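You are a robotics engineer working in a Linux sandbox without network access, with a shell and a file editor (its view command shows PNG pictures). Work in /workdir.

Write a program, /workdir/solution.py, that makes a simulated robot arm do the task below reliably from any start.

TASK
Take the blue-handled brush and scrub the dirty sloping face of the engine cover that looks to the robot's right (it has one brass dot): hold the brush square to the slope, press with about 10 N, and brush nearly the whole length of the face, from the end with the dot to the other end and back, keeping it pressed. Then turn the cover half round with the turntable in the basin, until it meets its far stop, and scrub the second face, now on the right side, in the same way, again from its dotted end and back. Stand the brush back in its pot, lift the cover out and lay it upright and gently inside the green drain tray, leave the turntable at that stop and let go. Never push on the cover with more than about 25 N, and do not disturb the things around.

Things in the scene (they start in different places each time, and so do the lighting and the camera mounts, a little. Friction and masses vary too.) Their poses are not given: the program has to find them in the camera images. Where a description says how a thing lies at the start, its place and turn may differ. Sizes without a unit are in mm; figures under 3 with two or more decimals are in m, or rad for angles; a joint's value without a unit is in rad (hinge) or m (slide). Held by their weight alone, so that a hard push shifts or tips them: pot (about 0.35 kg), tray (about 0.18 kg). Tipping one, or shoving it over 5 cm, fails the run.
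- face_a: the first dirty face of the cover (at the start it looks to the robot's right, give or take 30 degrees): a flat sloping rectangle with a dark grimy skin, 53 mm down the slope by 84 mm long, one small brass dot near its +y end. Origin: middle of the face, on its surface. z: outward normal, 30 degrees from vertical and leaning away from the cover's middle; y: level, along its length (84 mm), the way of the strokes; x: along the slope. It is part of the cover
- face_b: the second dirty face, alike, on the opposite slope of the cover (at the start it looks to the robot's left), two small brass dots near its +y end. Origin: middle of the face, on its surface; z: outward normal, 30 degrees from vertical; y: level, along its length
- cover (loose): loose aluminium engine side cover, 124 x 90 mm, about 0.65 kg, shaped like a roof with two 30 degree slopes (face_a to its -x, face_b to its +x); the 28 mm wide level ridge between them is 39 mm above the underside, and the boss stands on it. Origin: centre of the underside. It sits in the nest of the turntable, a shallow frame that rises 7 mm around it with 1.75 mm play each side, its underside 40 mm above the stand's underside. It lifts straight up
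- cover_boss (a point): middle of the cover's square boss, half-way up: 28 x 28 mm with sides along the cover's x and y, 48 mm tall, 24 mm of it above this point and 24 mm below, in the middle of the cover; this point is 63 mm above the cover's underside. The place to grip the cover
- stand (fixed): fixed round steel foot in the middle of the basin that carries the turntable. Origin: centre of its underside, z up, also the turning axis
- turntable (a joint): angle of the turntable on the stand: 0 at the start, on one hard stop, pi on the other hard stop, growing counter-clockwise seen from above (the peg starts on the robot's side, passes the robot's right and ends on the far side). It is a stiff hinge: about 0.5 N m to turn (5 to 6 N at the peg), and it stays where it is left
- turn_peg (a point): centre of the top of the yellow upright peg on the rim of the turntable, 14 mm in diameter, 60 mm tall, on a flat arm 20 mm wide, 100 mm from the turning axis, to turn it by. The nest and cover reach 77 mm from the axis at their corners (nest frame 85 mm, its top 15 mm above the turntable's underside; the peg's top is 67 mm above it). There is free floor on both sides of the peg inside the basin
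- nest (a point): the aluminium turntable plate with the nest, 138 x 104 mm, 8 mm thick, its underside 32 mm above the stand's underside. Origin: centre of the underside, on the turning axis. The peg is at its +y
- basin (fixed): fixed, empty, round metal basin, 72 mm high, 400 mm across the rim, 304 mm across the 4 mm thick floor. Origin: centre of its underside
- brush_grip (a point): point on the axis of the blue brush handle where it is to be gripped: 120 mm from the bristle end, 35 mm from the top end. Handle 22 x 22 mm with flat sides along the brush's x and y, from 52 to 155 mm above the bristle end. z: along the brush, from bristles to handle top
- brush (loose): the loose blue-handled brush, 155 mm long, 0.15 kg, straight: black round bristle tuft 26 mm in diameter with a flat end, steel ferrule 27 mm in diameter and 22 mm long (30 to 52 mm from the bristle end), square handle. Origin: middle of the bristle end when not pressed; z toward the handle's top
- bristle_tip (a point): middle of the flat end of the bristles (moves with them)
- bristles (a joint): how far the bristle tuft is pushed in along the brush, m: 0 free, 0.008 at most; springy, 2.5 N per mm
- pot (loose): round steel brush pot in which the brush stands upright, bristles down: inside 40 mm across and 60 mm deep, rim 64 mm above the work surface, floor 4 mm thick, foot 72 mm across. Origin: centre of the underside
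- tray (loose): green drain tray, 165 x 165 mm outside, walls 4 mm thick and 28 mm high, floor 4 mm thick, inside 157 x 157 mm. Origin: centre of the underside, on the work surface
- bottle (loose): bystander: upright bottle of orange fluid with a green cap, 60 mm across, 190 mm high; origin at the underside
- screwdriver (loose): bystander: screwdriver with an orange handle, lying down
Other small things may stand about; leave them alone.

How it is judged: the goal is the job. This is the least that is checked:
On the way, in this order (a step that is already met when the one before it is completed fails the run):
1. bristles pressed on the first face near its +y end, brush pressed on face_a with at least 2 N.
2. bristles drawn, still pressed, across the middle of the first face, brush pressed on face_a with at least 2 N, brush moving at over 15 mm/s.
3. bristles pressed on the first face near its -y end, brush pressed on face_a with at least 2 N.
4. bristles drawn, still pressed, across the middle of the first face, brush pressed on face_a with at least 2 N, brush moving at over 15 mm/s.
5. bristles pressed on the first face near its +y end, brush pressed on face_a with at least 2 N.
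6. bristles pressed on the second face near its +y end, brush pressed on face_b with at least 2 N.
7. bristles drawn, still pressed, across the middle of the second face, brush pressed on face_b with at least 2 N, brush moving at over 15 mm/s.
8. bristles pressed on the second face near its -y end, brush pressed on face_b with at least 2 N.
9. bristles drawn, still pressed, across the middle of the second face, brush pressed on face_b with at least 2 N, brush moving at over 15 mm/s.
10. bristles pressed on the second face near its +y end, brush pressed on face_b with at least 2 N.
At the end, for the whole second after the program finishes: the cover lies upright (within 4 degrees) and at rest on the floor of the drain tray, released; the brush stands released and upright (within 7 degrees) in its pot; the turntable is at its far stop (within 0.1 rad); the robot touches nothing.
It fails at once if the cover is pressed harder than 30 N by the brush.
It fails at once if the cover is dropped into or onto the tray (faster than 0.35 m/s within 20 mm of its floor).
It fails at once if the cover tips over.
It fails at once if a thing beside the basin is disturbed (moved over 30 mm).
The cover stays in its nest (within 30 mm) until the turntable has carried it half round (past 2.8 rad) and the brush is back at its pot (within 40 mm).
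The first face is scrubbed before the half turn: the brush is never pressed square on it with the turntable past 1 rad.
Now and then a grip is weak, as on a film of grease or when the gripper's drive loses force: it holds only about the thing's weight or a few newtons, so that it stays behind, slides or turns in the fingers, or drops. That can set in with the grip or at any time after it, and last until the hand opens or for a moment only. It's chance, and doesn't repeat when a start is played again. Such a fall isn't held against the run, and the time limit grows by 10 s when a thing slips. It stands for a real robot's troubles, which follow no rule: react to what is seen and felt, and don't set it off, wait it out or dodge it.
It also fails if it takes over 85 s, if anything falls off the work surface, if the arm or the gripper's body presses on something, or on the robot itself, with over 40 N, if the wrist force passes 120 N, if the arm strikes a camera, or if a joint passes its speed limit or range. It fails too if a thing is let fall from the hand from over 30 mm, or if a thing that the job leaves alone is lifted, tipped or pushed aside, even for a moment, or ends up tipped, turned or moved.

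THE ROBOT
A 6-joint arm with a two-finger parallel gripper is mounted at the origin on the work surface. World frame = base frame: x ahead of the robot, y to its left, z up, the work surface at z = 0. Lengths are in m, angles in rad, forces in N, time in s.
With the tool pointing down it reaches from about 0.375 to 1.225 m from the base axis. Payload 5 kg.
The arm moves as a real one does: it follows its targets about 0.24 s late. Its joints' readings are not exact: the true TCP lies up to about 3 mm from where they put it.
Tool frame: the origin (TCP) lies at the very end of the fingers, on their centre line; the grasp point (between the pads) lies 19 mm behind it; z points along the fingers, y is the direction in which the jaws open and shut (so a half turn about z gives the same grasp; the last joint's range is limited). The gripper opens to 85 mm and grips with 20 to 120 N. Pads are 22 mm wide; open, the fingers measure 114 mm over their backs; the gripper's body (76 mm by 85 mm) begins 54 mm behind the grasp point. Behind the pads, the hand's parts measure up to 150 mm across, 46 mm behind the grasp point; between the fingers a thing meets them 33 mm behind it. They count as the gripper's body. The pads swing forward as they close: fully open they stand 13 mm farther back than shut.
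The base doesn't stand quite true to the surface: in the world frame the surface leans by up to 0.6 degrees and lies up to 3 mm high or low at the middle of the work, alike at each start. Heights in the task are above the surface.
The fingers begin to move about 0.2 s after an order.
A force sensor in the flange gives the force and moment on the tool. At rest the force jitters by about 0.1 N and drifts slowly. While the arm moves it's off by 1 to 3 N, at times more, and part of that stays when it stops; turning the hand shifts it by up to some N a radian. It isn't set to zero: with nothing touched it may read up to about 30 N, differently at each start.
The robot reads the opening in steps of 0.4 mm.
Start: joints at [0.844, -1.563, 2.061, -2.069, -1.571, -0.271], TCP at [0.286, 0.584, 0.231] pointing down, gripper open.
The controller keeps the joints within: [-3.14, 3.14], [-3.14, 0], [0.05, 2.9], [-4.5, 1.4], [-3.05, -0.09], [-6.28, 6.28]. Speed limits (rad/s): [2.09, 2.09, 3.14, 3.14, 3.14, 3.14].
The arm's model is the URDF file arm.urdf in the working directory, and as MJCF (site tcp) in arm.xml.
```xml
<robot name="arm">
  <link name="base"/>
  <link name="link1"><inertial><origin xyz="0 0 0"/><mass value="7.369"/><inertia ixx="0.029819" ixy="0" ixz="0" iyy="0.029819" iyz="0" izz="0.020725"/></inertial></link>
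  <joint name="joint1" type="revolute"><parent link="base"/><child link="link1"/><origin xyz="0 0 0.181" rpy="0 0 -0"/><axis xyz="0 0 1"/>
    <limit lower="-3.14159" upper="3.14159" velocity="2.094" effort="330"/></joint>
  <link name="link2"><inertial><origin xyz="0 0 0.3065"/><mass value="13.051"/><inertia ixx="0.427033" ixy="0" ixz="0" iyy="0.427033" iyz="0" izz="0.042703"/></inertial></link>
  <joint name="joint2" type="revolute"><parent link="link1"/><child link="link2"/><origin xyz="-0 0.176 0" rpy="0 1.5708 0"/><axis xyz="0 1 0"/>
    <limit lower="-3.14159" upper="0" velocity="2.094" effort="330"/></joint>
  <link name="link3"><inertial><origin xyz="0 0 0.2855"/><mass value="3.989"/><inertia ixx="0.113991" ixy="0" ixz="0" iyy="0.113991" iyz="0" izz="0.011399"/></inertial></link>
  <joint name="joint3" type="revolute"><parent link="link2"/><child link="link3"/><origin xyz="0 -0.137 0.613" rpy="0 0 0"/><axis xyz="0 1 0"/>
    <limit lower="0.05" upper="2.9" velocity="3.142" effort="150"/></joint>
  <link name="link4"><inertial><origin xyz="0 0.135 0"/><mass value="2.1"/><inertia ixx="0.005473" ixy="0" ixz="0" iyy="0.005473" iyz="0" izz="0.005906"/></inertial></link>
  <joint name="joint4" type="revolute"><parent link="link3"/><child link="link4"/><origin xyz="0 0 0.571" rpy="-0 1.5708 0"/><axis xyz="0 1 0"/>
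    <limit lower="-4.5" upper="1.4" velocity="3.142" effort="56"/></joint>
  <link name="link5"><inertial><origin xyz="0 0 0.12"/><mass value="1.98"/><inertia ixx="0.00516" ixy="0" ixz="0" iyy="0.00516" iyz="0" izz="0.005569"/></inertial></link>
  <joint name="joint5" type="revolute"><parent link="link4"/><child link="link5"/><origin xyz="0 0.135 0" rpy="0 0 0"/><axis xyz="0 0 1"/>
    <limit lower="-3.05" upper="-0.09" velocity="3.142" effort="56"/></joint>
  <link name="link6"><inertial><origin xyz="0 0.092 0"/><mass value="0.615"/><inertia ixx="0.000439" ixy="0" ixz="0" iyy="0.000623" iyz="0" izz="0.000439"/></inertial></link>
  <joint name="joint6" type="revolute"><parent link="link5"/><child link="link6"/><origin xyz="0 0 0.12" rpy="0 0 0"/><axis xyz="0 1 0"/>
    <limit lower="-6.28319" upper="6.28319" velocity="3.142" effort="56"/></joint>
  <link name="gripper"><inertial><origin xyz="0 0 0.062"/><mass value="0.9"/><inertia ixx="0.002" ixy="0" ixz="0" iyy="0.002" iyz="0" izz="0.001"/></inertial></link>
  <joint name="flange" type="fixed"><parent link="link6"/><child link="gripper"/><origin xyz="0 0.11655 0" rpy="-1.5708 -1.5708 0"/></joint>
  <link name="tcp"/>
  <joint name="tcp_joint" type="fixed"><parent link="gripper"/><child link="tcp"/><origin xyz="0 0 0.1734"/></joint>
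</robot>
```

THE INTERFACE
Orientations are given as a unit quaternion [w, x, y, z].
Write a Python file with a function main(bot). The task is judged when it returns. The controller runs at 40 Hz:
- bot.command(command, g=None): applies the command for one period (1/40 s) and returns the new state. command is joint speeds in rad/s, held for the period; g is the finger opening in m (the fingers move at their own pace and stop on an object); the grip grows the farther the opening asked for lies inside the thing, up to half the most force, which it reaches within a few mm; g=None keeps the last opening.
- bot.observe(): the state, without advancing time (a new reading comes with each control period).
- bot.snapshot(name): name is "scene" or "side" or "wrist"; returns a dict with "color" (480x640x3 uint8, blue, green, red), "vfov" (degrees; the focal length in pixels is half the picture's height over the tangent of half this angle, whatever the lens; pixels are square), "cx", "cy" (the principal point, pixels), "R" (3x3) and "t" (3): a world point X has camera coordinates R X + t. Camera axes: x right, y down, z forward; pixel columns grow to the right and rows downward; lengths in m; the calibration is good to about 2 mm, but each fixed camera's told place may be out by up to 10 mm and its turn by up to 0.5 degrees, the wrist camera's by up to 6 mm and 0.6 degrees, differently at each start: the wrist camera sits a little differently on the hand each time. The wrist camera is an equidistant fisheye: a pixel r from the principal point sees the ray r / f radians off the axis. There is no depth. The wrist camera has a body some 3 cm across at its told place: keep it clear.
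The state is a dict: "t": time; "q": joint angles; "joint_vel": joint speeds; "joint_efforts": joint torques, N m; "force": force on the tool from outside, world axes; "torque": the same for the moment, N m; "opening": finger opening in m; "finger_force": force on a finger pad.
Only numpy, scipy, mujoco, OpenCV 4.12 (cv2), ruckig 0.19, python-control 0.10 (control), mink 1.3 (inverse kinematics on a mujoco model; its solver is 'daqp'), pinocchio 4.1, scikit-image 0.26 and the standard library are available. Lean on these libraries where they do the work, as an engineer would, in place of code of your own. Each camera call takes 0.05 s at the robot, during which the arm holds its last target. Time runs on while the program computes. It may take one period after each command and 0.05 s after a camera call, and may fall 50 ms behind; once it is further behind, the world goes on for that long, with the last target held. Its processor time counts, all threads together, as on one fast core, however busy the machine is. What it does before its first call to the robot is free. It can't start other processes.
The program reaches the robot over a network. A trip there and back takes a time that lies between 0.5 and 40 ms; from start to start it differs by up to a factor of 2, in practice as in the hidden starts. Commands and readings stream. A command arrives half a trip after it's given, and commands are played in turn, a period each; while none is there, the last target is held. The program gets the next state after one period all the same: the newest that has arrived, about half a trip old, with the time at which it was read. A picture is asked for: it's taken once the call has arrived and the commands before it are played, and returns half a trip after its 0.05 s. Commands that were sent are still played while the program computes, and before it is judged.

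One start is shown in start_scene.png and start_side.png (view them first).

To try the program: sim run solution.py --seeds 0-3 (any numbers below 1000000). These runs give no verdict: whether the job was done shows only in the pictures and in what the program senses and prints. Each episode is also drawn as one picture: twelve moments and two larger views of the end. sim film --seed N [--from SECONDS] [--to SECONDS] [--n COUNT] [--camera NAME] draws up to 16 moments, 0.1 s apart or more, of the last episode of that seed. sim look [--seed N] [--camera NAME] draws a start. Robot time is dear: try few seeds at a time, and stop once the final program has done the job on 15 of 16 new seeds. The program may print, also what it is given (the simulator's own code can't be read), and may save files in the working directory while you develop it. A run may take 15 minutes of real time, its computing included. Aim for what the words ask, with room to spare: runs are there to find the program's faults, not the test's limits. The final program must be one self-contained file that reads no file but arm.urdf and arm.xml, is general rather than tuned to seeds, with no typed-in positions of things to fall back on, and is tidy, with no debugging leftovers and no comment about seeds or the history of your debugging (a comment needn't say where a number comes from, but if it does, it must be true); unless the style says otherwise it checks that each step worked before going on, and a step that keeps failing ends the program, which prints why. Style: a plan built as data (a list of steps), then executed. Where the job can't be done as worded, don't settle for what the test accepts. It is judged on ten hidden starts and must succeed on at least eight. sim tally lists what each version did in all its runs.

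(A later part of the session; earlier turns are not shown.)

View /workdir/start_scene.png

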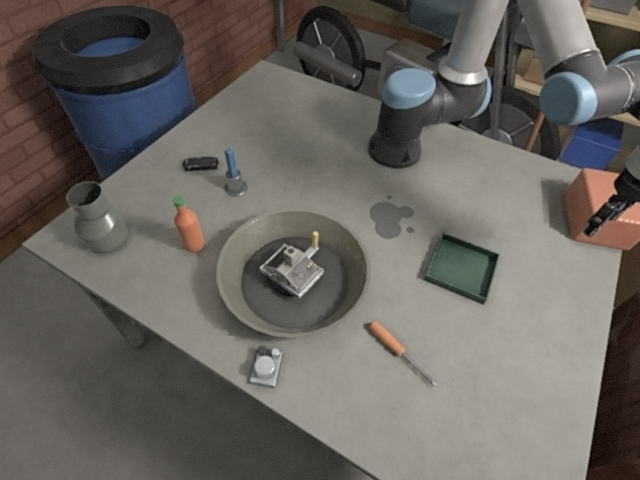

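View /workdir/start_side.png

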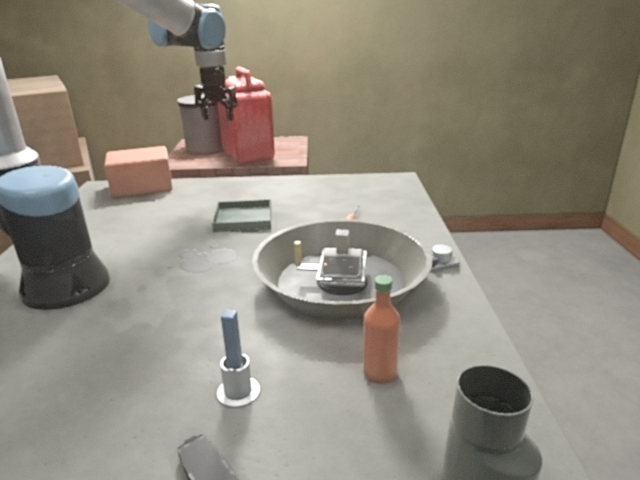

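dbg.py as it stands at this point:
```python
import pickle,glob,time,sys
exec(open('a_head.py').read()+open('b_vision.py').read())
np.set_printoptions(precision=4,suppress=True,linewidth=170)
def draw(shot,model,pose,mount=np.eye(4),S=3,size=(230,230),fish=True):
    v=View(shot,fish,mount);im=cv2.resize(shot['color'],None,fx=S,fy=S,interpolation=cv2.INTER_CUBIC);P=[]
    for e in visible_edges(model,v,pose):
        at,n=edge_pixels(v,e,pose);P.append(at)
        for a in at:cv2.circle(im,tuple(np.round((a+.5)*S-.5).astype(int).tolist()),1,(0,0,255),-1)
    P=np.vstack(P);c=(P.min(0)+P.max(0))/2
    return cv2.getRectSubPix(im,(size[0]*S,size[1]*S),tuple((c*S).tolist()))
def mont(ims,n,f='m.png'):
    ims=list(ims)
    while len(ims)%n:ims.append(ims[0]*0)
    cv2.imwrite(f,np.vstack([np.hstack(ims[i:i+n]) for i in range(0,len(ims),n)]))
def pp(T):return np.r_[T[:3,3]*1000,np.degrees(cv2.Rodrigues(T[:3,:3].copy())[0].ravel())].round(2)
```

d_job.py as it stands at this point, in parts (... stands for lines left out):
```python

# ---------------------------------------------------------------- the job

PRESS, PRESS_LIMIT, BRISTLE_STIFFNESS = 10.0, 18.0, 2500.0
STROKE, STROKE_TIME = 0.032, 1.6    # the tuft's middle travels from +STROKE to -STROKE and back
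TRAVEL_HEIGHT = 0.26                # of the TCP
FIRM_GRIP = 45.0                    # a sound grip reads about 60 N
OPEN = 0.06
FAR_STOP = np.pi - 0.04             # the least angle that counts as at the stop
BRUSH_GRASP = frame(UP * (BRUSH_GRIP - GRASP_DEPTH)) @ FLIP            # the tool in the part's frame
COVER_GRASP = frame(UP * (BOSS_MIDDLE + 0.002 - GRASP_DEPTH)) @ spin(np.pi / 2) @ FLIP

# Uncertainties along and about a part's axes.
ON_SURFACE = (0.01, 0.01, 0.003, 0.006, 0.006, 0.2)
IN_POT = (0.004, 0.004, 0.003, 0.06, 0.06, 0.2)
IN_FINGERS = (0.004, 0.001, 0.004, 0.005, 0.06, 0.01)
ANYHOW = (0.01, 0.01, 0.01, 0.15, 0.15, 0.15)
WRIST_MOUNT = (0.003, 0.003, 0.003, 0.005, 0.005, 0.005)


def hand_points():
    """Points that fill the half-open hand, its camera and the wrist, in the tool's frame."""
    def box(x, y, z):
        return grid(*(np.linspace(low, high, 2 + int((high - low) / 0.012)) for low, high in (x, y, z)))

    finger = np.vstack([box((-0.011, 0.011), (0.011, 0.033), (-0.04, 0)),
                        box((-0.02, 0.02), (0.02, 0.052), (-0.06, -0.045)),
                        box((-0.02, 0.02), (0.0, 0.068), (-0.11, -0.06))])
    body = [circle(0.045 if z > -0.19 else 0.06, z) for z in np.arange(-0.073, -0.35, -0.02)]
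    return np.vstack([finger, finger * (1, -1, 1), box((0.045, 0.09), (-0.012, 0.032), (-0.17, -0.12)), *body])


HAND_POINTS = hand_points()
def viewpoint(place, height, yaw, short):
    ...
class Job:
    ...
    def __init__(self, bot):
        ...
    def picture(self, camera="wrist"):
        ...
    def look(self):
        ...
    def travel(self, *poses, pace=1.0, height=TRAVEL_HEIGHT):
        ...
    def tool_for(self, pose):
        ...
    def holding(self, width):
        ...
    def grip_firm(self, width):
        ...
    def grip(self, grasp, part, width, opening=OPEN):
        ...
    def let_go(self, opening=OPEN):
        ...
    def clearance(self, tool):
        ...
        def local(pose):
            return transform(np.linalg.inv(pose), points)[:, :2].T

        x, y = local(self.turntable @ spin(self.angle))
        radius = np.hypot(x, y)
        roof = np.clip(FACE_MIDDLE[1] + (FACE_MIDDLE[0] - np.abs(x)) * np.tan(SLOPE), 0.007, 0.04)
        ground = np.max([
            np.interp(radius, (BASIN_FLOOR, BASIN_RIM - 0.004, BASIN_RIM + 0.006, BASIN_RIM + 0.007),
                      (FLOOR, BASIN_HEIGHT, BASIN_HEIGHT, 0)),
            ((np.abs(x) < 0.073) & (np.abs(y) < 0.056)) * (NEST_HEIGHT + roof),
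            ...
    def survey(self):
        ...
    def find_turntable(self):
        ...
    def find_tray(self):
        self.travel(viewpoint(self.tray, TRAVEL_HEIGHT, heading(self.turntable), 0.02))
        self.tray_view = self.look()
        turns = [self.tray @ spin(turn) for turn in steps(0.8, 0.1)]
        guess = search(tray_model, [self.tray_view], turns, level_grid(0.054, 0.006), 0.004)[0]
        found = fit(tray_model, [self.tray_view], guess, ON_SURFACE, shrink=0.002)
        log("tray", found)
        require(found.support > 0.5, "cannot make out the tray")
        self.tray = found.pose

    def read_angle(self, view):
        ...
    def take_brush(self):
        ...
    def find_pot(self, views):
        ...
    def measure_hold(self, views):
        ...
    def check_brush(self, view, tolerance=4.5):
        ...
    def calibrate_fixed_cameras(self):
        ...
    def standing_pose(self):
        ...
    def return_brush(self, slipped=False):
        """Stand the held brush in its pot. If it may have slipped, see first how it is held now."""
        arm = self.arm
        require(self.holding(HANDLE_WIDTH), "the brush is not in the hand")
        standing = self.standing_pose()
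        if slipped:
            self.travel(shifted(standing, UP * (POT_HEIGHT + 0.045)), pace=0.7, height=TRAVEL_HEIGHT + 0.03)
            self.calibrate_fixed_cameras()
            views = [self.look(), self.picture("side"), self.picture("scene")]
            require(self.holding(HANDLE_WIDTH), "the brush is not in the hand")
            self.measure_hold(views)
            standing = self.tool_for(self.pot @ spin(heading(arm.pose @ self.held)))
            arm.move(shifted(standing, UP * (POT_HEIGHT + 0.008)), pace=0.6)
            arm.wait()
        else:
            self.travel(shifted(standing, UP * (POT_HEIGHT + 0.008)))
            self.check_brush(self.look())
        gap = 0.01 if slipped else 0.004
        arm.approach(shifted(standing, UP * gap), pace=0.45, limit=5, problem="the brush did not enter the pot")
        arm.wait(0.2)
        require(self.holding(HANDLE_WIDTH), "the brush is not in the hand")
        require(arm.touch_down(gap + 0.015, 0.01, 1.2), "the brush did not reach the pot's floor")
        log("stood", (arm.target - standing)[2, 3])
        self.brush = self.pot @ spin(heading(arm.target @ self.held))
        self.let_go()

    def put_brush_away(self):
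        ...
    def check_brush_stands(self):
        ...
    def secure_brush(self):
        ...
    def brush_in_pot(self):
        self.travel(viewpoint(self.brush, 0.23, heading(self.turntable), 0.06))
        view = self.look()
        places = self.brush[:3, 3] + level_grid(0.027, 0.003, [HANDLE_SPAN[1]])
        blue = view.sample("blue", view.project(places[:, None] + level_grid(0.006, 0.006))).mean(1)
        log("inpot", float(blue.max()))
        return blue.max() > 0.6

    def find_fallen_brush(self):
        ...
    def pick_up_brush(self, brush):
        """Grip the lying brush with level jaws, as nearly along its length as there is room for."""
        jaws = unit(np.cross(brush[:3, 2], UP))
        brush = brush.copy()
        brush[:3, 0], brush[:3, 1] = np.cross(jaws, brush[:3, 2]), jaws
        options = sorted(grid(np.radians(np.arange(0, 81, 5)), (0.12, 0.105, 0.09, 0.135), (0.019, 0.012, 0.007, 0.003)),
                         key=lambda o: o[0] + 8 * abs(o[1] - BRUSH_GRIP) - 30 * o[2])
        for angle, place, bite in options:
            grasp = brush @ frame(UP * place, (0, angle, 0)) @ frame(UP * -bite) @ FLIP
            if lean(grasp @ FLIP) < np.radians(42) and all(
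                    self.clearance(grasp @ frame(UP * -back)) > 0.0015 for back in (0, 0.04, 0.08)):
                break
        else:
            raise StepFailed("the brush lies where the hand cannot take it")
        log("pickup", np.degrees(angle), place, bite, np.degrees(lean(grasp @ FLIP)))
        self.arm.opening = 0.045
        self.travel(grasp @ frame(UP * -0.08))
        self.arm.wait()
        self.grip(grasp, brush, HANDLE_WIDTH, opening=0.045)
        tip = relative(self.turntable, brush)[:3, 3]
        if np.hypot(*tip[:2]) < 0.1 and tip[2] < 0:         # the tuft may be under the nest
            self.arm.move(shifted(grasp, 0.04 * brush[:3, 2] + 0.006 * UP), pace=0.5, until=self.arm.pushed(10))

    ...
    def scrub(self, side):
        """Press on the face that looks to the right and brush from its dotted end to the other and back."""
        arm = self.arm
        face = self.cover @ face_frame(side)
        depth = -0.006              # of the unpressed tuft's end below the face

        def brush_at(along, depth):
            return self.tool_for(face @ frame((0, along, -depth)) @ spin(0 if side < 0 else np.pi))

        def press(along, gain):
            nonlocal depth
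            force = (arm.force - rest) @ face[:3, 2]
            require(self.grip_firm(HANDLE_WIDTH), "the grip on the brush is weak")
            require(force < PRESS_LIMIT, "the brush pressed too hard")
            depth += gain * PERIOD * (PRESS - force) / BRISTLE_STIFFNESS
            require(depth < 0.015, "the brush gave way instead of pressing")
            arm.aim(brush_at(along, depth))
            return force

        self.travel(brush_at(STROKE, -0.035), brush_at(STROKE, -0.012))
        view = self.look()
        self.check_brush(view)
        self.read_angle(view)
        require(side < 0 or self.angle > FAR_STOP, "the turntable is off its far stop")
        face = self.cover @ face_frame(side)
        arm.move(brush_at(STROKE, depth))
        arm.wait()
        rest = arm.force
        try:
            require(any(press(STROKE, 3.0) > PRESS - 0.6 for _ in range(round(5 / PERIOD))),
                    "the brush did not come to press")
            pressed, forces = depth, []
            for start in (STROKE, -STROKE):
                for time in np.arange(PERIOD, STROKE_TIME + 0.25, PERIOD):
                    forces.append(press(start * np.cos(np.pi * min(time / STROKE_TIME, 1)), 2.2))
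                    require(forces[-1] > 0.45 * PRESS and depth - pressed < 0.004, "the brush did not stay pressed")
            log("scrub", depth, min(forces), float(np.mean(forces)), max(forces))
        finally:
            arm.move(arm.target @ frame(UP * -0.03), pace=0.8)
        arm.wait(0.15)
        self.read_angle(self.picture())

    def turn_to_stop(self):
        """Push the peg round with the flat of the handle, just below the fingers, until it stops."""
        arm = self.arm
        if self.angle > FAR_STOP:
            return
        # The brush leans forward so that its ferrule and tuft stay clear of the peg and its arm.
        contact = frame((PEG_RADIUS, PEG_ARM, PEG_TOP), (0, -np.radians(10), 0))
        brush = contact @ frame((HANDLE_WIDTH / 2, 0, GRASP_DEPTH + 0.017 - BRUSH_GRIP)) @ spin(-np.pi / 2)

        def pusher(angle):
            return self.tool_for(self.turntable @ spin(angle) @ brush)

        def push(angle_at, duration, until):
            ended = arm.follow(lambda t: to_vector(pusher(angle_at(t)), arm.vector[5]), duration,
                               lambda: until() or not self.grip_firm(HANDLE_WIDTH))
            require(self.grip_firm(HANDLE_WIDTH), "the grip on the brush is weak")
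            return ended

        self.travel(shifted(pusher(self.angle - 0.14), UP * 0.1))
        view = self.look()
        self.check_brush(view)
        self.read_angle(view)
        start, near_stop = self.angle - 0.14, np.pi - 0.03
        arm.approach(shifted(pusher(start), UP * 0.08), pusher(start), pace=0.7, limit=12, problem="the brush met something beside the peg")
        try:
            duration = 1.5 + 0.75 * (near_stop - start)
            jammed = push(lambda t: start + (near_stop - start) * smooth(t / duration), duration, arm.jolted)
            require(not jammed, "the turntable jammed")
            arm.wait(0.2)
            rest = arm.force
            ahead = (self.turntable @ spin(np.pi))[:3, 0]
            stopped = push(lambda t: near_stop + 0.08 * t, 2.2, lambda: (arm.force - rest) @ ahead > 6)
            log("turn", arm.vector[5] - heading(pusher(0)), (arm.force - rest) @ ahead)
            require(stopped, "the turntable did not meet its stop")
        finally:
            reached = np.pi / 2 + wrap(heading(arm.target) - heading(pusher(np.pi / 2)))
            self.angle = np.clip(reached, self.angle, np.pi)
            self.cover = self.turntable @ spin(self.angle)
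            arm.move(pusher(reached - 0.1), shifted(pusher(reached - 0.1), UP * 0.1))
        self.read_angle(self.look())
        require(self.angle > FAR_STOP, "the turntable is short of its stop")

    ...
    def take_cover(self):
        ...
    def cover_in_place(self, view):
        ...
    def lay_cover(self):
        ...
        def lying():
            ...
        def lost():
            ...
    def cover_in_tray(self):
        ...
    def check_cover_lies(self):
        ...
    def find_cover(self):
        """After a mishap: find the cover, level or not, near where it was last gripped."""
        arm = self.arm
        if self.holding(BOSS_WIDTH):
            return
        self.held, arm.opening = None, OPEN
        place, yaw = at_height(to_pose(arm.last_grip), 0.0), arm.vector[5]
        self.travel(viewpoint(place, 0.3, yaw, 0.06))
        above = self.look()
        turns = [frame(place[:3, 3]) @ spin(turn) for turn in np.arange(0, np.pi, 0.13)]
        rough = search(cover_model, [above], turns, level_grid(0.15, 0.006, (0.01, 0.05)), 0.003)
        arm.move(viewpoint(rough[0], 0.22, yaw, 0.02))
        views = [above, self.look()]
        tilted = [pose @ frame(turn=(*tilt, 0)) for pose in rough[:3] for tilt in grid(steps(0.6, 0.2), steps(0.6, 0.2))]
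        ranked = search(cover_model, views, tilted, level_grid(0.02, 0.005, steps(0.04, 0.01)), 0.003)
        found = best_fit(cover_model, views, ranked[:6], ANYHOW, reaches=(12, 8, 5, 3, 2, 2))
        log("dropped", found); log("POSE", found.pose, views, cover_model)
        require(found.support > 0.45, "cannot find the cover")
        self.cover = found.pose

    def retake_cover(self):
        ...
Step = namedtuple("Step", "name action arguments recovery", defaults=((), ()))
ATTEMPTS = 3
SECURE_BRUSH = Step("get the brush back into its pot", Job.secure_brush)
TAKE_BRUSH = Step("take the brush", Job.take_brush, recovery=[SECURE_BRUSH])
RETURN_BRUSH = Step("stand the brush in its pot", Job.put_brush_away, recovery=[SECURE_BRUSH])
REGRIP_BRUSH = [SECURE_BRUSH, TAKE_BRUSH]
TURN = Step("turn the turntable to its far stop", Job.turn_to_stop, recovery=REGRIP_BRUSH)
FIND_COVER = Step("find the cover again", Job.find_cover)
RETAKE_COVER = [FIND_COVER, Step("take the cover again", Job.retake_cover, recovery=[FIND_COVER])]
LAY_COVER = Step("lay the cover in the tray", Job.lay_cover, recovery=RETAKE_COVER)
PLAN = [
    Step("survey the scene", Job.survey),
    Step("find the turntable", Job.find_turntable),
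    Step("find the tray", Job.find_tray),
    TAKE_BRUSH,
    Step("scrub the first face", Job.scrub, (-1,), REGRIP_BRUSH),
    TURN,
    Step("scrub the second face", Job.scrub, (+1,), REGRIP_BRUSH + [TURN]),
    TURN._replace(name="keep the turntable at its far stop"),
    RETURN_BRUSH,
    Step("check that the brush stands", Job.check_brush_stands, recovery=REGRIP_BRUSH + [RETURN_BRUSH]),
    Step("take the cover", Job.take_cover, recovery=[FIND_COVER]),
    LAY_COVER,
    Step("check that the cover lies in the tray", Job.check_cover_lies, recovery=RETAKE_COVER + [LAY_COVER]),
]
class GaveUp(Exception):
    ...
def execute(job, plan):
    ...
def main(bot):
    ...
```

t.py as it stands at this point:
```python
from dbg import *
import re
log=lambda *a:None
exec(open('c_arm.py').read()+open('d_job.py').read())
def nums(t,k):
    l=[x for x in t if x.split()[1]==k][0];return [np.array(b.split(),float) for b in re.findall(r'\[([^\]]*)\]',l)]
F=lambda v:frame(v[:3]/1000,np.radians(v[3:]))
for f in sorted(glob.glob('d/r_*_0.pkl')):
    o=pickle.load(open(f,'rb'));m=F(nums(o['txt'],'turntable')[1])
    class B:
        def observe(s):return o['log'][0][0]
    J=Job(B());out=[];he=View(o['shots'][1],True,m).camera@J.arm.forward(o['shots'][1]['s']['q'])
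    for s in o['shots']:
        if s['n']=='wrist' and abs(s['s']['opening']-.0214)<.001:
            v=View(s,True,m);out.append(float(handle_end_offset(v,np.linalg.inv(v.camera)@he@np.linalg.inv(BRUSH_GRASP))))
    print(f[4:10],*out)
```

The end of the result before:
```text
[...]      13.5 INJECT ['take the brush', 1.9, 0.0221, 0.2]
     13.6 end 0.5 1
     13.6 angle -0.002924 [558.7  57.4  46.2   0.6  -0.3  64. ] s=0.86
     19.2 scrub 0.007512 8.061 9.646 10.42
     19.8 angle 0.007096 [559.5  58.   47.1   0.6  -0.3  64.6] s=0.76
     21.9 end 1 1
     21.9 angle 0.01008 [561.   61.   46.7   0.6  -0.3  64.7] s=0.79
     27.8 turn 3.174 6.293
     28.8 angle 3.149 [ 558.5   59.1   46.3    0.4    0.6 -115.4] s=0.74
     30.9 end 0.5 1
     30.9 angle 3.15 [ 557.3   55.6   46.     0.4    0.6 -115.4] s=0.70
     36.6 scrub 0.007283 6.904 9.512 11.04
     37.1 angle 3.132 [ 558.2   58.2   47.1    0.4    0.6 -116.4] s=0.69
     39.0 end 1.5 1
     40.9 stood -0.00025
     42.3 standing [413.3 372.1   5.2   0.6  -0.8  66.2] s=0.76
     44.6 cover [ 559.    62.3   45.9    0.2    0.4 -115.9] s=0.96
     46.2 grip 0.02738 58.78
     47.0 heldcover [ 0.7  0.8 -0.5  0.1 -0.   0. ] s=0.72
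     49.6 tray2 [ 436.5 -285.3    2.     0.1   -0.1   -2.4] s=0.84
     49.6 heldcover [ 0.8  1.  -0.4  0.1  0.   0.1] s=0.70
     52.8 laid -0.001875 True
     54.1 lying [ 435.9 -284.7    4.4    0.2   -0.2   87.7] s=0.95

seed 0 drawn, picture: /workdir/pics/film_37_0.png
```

```bash
cd /workdir; python3 - <<'E'
from dbg import *
ims=[]
for k,a in(('282105_0',24),('259047_0',49)):
    o=pickle.load(open(f'd/r_{k}.pkl','rb'));ims+=[s['color'] for s in o['shots'] if s['s']['t']>a][:3]
mont(ims,3)
E
sim film --seed 15 --from 47.8 --to 49.4 --n 12 --camera side
```

View /workdir/m.png

View /workdir/pics/film_37_15.png

```text
picture: /workdir/pics/part_1_15.png
```

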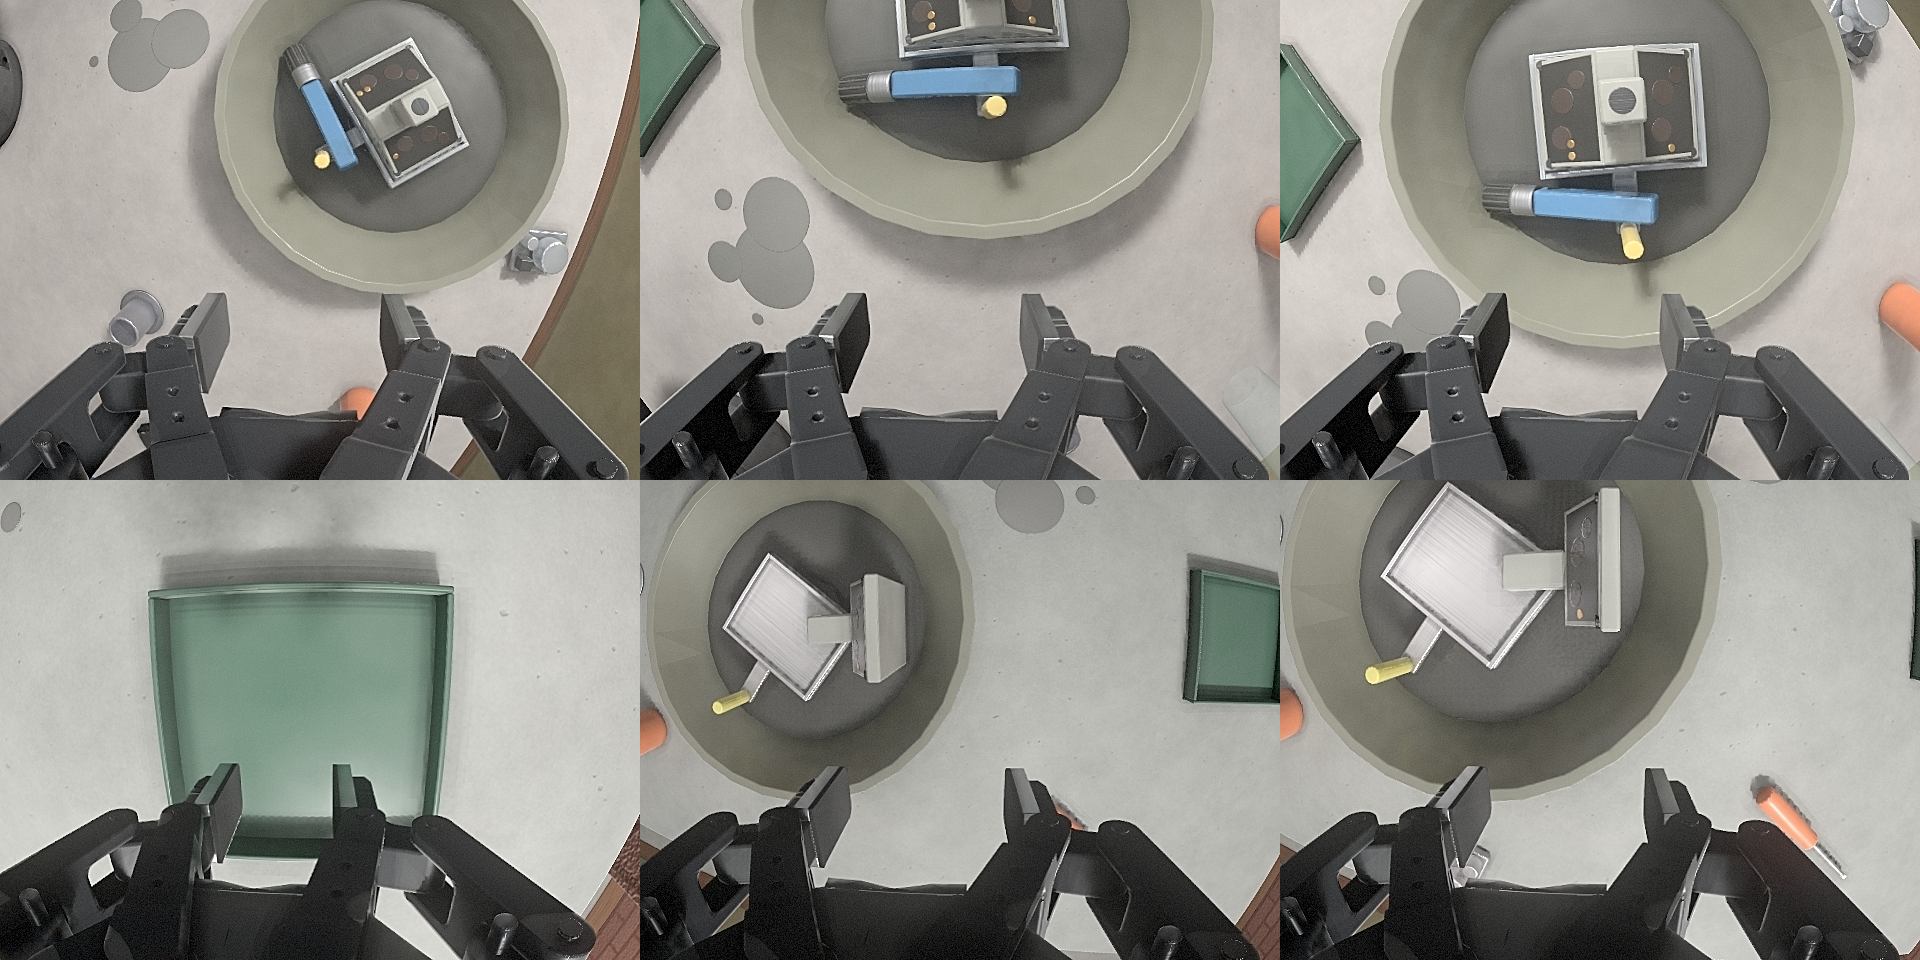

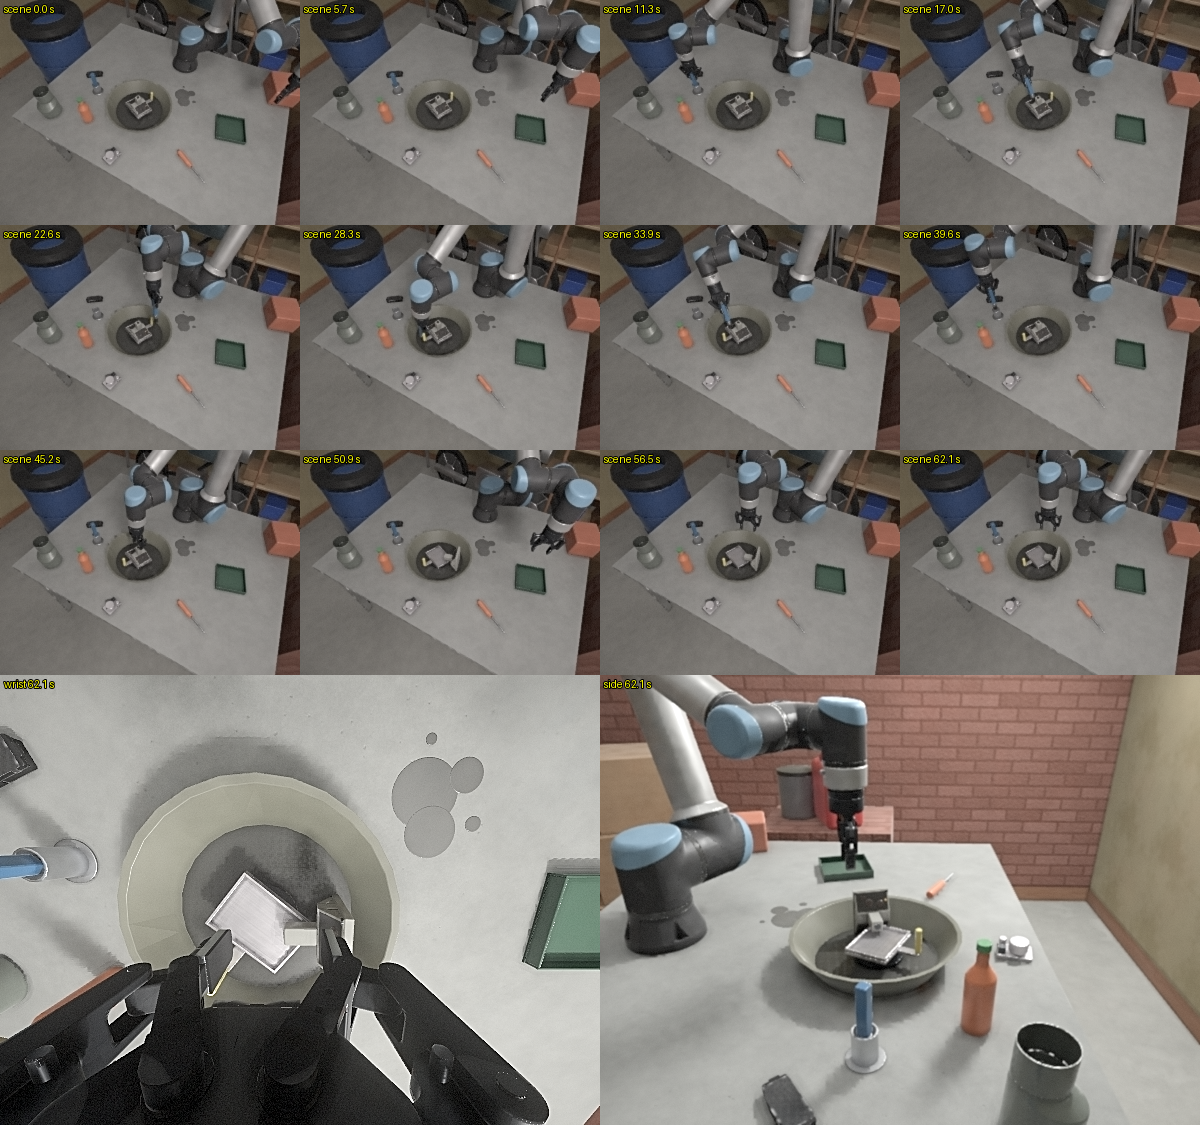

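```bash
cd /workdir; python3 - <<'E'
s=open('d_job.py').read()
def R(a,b,n=1):
    global s
    assert s.count(a)>=1,a
    s=s.replace(a,b)
R('''    finger = np.vstack([box((-0.011, 0.011), (0.011, 0.033), (-0.04, 0)),
                        box((-0.02, 0.02), (0.02, 0.052), (-0.06, -0.045)),
                        box((-0.02, 0.02), (0.0, 0.068), (-0.11, -0.06))])''','''    finger = np.vstack([box((-0.011, 0.011), (0.011, 0.027), (-0.02, 0)),
                        box((-0.011, 0.011), (0.011, 0.033), (-0.04, -0.025)),
                        box((-0.02, 0.02), (0.02, 0.05), (-0.06, -0.045)),
                        box((-0.02, 0.02), (0.0, 0.066), (-0.11, -0.06))])''')
R("OPEN = 0.06\n","OPEN, HALF_OPEN = 0.06, 0.038\n");R("opening = 0.045","opening = HALF_OPEN");R("opening=0.045","opening=HALF_OPEN")
R("((np.abs(x) < 0.073) & (np.abs(y) < 0.056))","((np.abs(x) < 0.071) & (np.abs(y) < 0.053))")
R('''        options = sorted(grid(np.radians(np.arange(0, 81, 5)), (0.12, 0.105, 0.09, 0.135), (0.019, 0.012, 0.007, 0.003)),
                         key=lambda o: o[0] + 8 * abs(o[1] - BRUSH_GRIP) - 30 * o[2])
        for angle, place, bite in options:''','''        # Angle to the brush, place along it, and how far the fingertips reach past its axis.
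        options = grid(np.radians(np.arange(0, 81, 5)), np.arange(0.075, 0.14, 0.015), (0.019, 0.012, 0.007, 0.003))
        costs = options[:, 0] + 8 * np.abs(options[:, 1] - BRUSH_GRIP) - 30 * options[:, 2]
        for angle, place, bite in options[costs.argsort()]:''')
R("self.travel(brush_at(STROKE, -0.035), brush_at(STROKE, -0.012))","self.travel(brush_at(STROKE, -0.035))")
R("        arm.move(brush_at(STROKE, depth))\n","        arm.approach(brush_at(STROKE, depth), pace=0.6, limit=8, problem=\"the brush met the cover too early\")\n")
R('''        self.read_angle(self.look())
        require(self.angle > FAR_STOP, "the turntable is short''','''        view = self.look()
        self.check_brush(view)
        self.read_angle(view)
        require(self.angle > FAR_STOP, "the turntable is short''')
R("self.travel(shifted(standing, UP * (POT_HEIGHT + 0.008)))","self.travel(shifted(standing, UP * (POT_HEIGHT + 0.016)))")
R('"cannot find the cover"','"the cover is out of sight or has tipped over"')
open('d_job.py','w').write(s)
E
cat > t.py <<'E'
from dbg import *
import re
log=lambda *a:print(*a)
exec(open('c_arm.py').read()+open('d_job.py').read())
def nums(t,k):
    l=[x for x in t if x.split()[1]==k][0];return [np.array(b.split(),float) for b in re.findall(r'\[([^\]]*)\]',l)]
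F=lambda v:frame(v[:3]/1000,np.radians(v[3:]))
o=pickle.load(open('d/r_282105_0.pkl','rb'));t=o['txt']
class B:
    def observe(s):return o['log'][0][0]
J=Job(B());J.turntable=F(nums(t,'turntable')[0]);J.pot=F(nums(t,'pot')[0]);J.tray=F(nums(t,'tray')[0]);J.bottle=frame(nums(t,'bottle')[0])
class Stop(Exception):pass
def tr(*a,**k):raise Stop
J.travel=tr
for ang in (0,.05,.1):
    J.angle=ang;t0=time.time()
    try:J.pick_up_brush(F(nums(t,'fallen')[0]))
    except (Stop,StepFailed) as e:print(ang,repr(e),time.time()-t0)
for pot in [(.37,-.25),(.54,-.41),(.35,.44),(.49,.26)]:
    J.pot=frame((*pot,.004))
    for g in (40,55,65,75,80):
        J.held=np.linalg.inv(frame(UP*.1,(0,np.radians(g),0))@frame(UP*-.007)@FLIP)
        try:
            T=J.standing_pose();q=J.arm.wanted.copy();v0=to_vector(viewpoint(J.turntable,.3,1.57,0),0);v1=to_vector(T,1.57)
            for a,b in((J.arm.vector,v0),(v0,v1)):
                for u in np.linspace(0,1,30):q=J.arm.inverse(to_pose(a+(b-a)*u),q)
            print(pot,g,transform(T,UP*-.29).round(2),q.round(2))
        except StepFailed as e:print(pot,g,e)
E
python3 t.py
cat > clr.py <<'E'
from dbg import *
import re
exec(open('c_arm.py').read()+open('d_job.py').read())
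def nums(t,k):
    l=[x for x in t if x.split()[1]==k][0];return [np.array(b.split(),float) for b in re.findall(r'\[([^\]]*)\]',l)]
F=lambda v:frame(v[:3]/1000,np.radians(v[3:]))
for k in sys.argv[1:]:
    o=pickle.load(open(f'd/r_{k}.pkl','rb'));t=o['txt'];T=F(nums(t,'turntable')[0]);bot=nums(t,'bottle')[0]
    class B:
        def observe(s):return o['log'][0][0]
    A=Arm(B());Ti=np.linalg.inv(T);ax=grid([0],[0],np.arange(-.02,.102,.01));m={}
    tt=[float(x.split()[0]) for x in t if x.split()[1]=='turn'][-1]
    def cyl(P,c,r,top):return np.hypot(np.maximum(np.hypot(*(P[:,:2]-c).T)-r,0),np.maximum(P[:,2]-top,0)).min()
    def up(n,v,s):
        if v<m.get(n,(9e9,))[0]:m[n]=(round(float(v),3),round(s['t'],1))
    for s,c,g in o['log']:
        X=A.forward(s['q']);up('bottle',cyl(transform(X,HAND_POINTS),bot[:2],.03,.19),s)
        if g==0 and abs(s['opening']-.0214)<.001:
            P=transform(Ti@X,ax);up('boss',cyl(P,0,.02,.087)-.013,s)
            if not tt-6<s['t']<tt+.8:up('peg',cyl(P,(0,.1 if s['t']<tt else -.1),.007,.059)-.013,s)
            r=np.hypot(*P[:,:2].T);up('rim',np.hypot(r-.2,P[:,2]-.028).min()-.013,s)
        if g==0 and abs(s['opening']-.0274)<.001:
            P=transform(Ti@X@np.linalg.inv(COVER_GRASP),outline(rectangle(*COVER_SIZE),'',0).points);up('cpeg',cyl(P,(0,-.1),.007,.059),s)
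            r=np.hypot(*P[:,:2].T);up('crim',np.hypot(r-.2,P[:,2]-.028).min(),s)
    print(k,m)
E
python3 clr.py 283195_0 271475_0 281230_1 259047_0
```

```text
0 StepFailed('the brush lies where the hand cannot take it') 0.2853691577911377
0.05 StepFailed('the brush lies where the hand cannot take it') 0.290149450302124
0.1 StepFailed('the brush lies where the hand cannot take it') 0.28571367263793945
(0.37, -0.25) 40 [ 0.5  -0.13  0.32] [-0.59 -1.54  2.45 -2.29 -2.25 -1.27]
(0.37, -0.25) 55 [ 0.51 -0.07  0.27] [-0.47 -1.44  2.47 -2.33 -2.5  -1.24]
(0.37, -0.25) 65 [ 0.53 -0.05  0.22] [-0.43 -1.37  2.44 -2.17 -2.65 -1.04]
(0.37, -0.25) 75 [ 0.54 -0.04  0.18] [-0.39 -1.29  2.39 -1.87 -2.76 -0.74]
(0.37, -0.25) 80 [ 0.54 -0.03  0.15] [-0.38 -1.25  2.35 -1.65 -2.81 -0.53]
(0.54, -0.41) 40 [ 0.71 -0.36  0.32] [-0.68 -1.17  1.89 -1.85 -2.14 -0.85]
(0.54, -0.41) 55 [ 0.43 -0.61  0.27] [-1.2  -1.18  1.97 -1.62 -0.88 -5.67]
(0.54, -0.41) 65 [ 0.41 -0.63  0.22] [-1.22 -1.12  1.92 -1.42 -0.81 -5.83]
(0.54, -0.41) 75 [ 0.64 -0.16  0.18] [-0.51 -0.93  2.22 -3.33 -2.85 -2.06]
(0.54, -0.41) 80 [ 0.64 -0.15  0.15] [-0.5  -0.84  2.18 -3.53 -2.93 -2.2 ]
(0.35, 0.44) 40 [0.52 0.36 0.32] [ 0.34 -1.41  2.19 -1.81 -1.11  0.64]
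(0.35, 0.44) 55 [0.54 0.31 0.27] [ 0.24 -1.34  2.19 -1.65 -0.93  0.55]
(0.35, 0.44) 65 [0.56 0.3  0.22] [ 0.21 -1.26  2.15 -1.47 -0.87  0.41]
(0.35, 0.44) 75 [0.58 0.29 0.18] [ 0.19 -1.17  2.1  -1.29 -0.83  0.25]
(0.35, 0.44) 80 [0.6  0.32 0.15] [ 0.23 -1.08  2.   -1.14 -0.91  0.14]
(0.49, 0.26) 40 [0.63 0.14 0.32] [-0.06 -1.4   2.17 -1.76 -1.16  0.55]
(0.49, 0.26) 55 [0.61 0.06 0.27] [-0.19 -1.36  2.22 -1.67 -0.91  0.57]
(0.49, 0.26) 65 [0.4  0.5  0.22] [ 0.62 -1.24  2.25 -2.1  -2.65 -1.04]
(0.49, 0.26) 75 [0.39 0.51 0.18] [ 0.65 -1.18  2.19 -1.8  -2.77 -0.75]
(0.49, 0.26) 80 [0.47 0.54 0.15] [ 0.61 -1.06  1.97 -1.24 -2.59 -0.29]
283195_0 {'bottle': (0.141, 36.3), 'cpeg': (0.05, 44.8), 'crim': (0.041, 47.0), 'boss': (0.003, 15.9), 'peg': (0.026, 20.7), 'rim': (0.082, 21.9)}
271475_0 {'bottle': (0.177, 25.9), 'cpeg': (0.048, 48.0), 'crim': (0.04, 48.2), 'boss': (0.001, 16.5), 'peg': (0.022, 28.6), 'rim': (0.072, 38.2)}
281230_1 {'bottle': (0.062, 32.7), 'cpeg': (0.05, 61.1), 'crim': (0.043, 63.5), 'boss': (0.001, 51.1), 'peg': (0.023, 44.0), 'rim': (0.08, 12.2)}
259047_0 {'bottle': (0.116, 26.3), 'boss': (0.001, 16.9), 'peg': (0.021, 29.0), 'rim': (0.075, 38.5), 'cpeg': (0.05, 46.1), 'crim': (0.087, 48.0)}
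```

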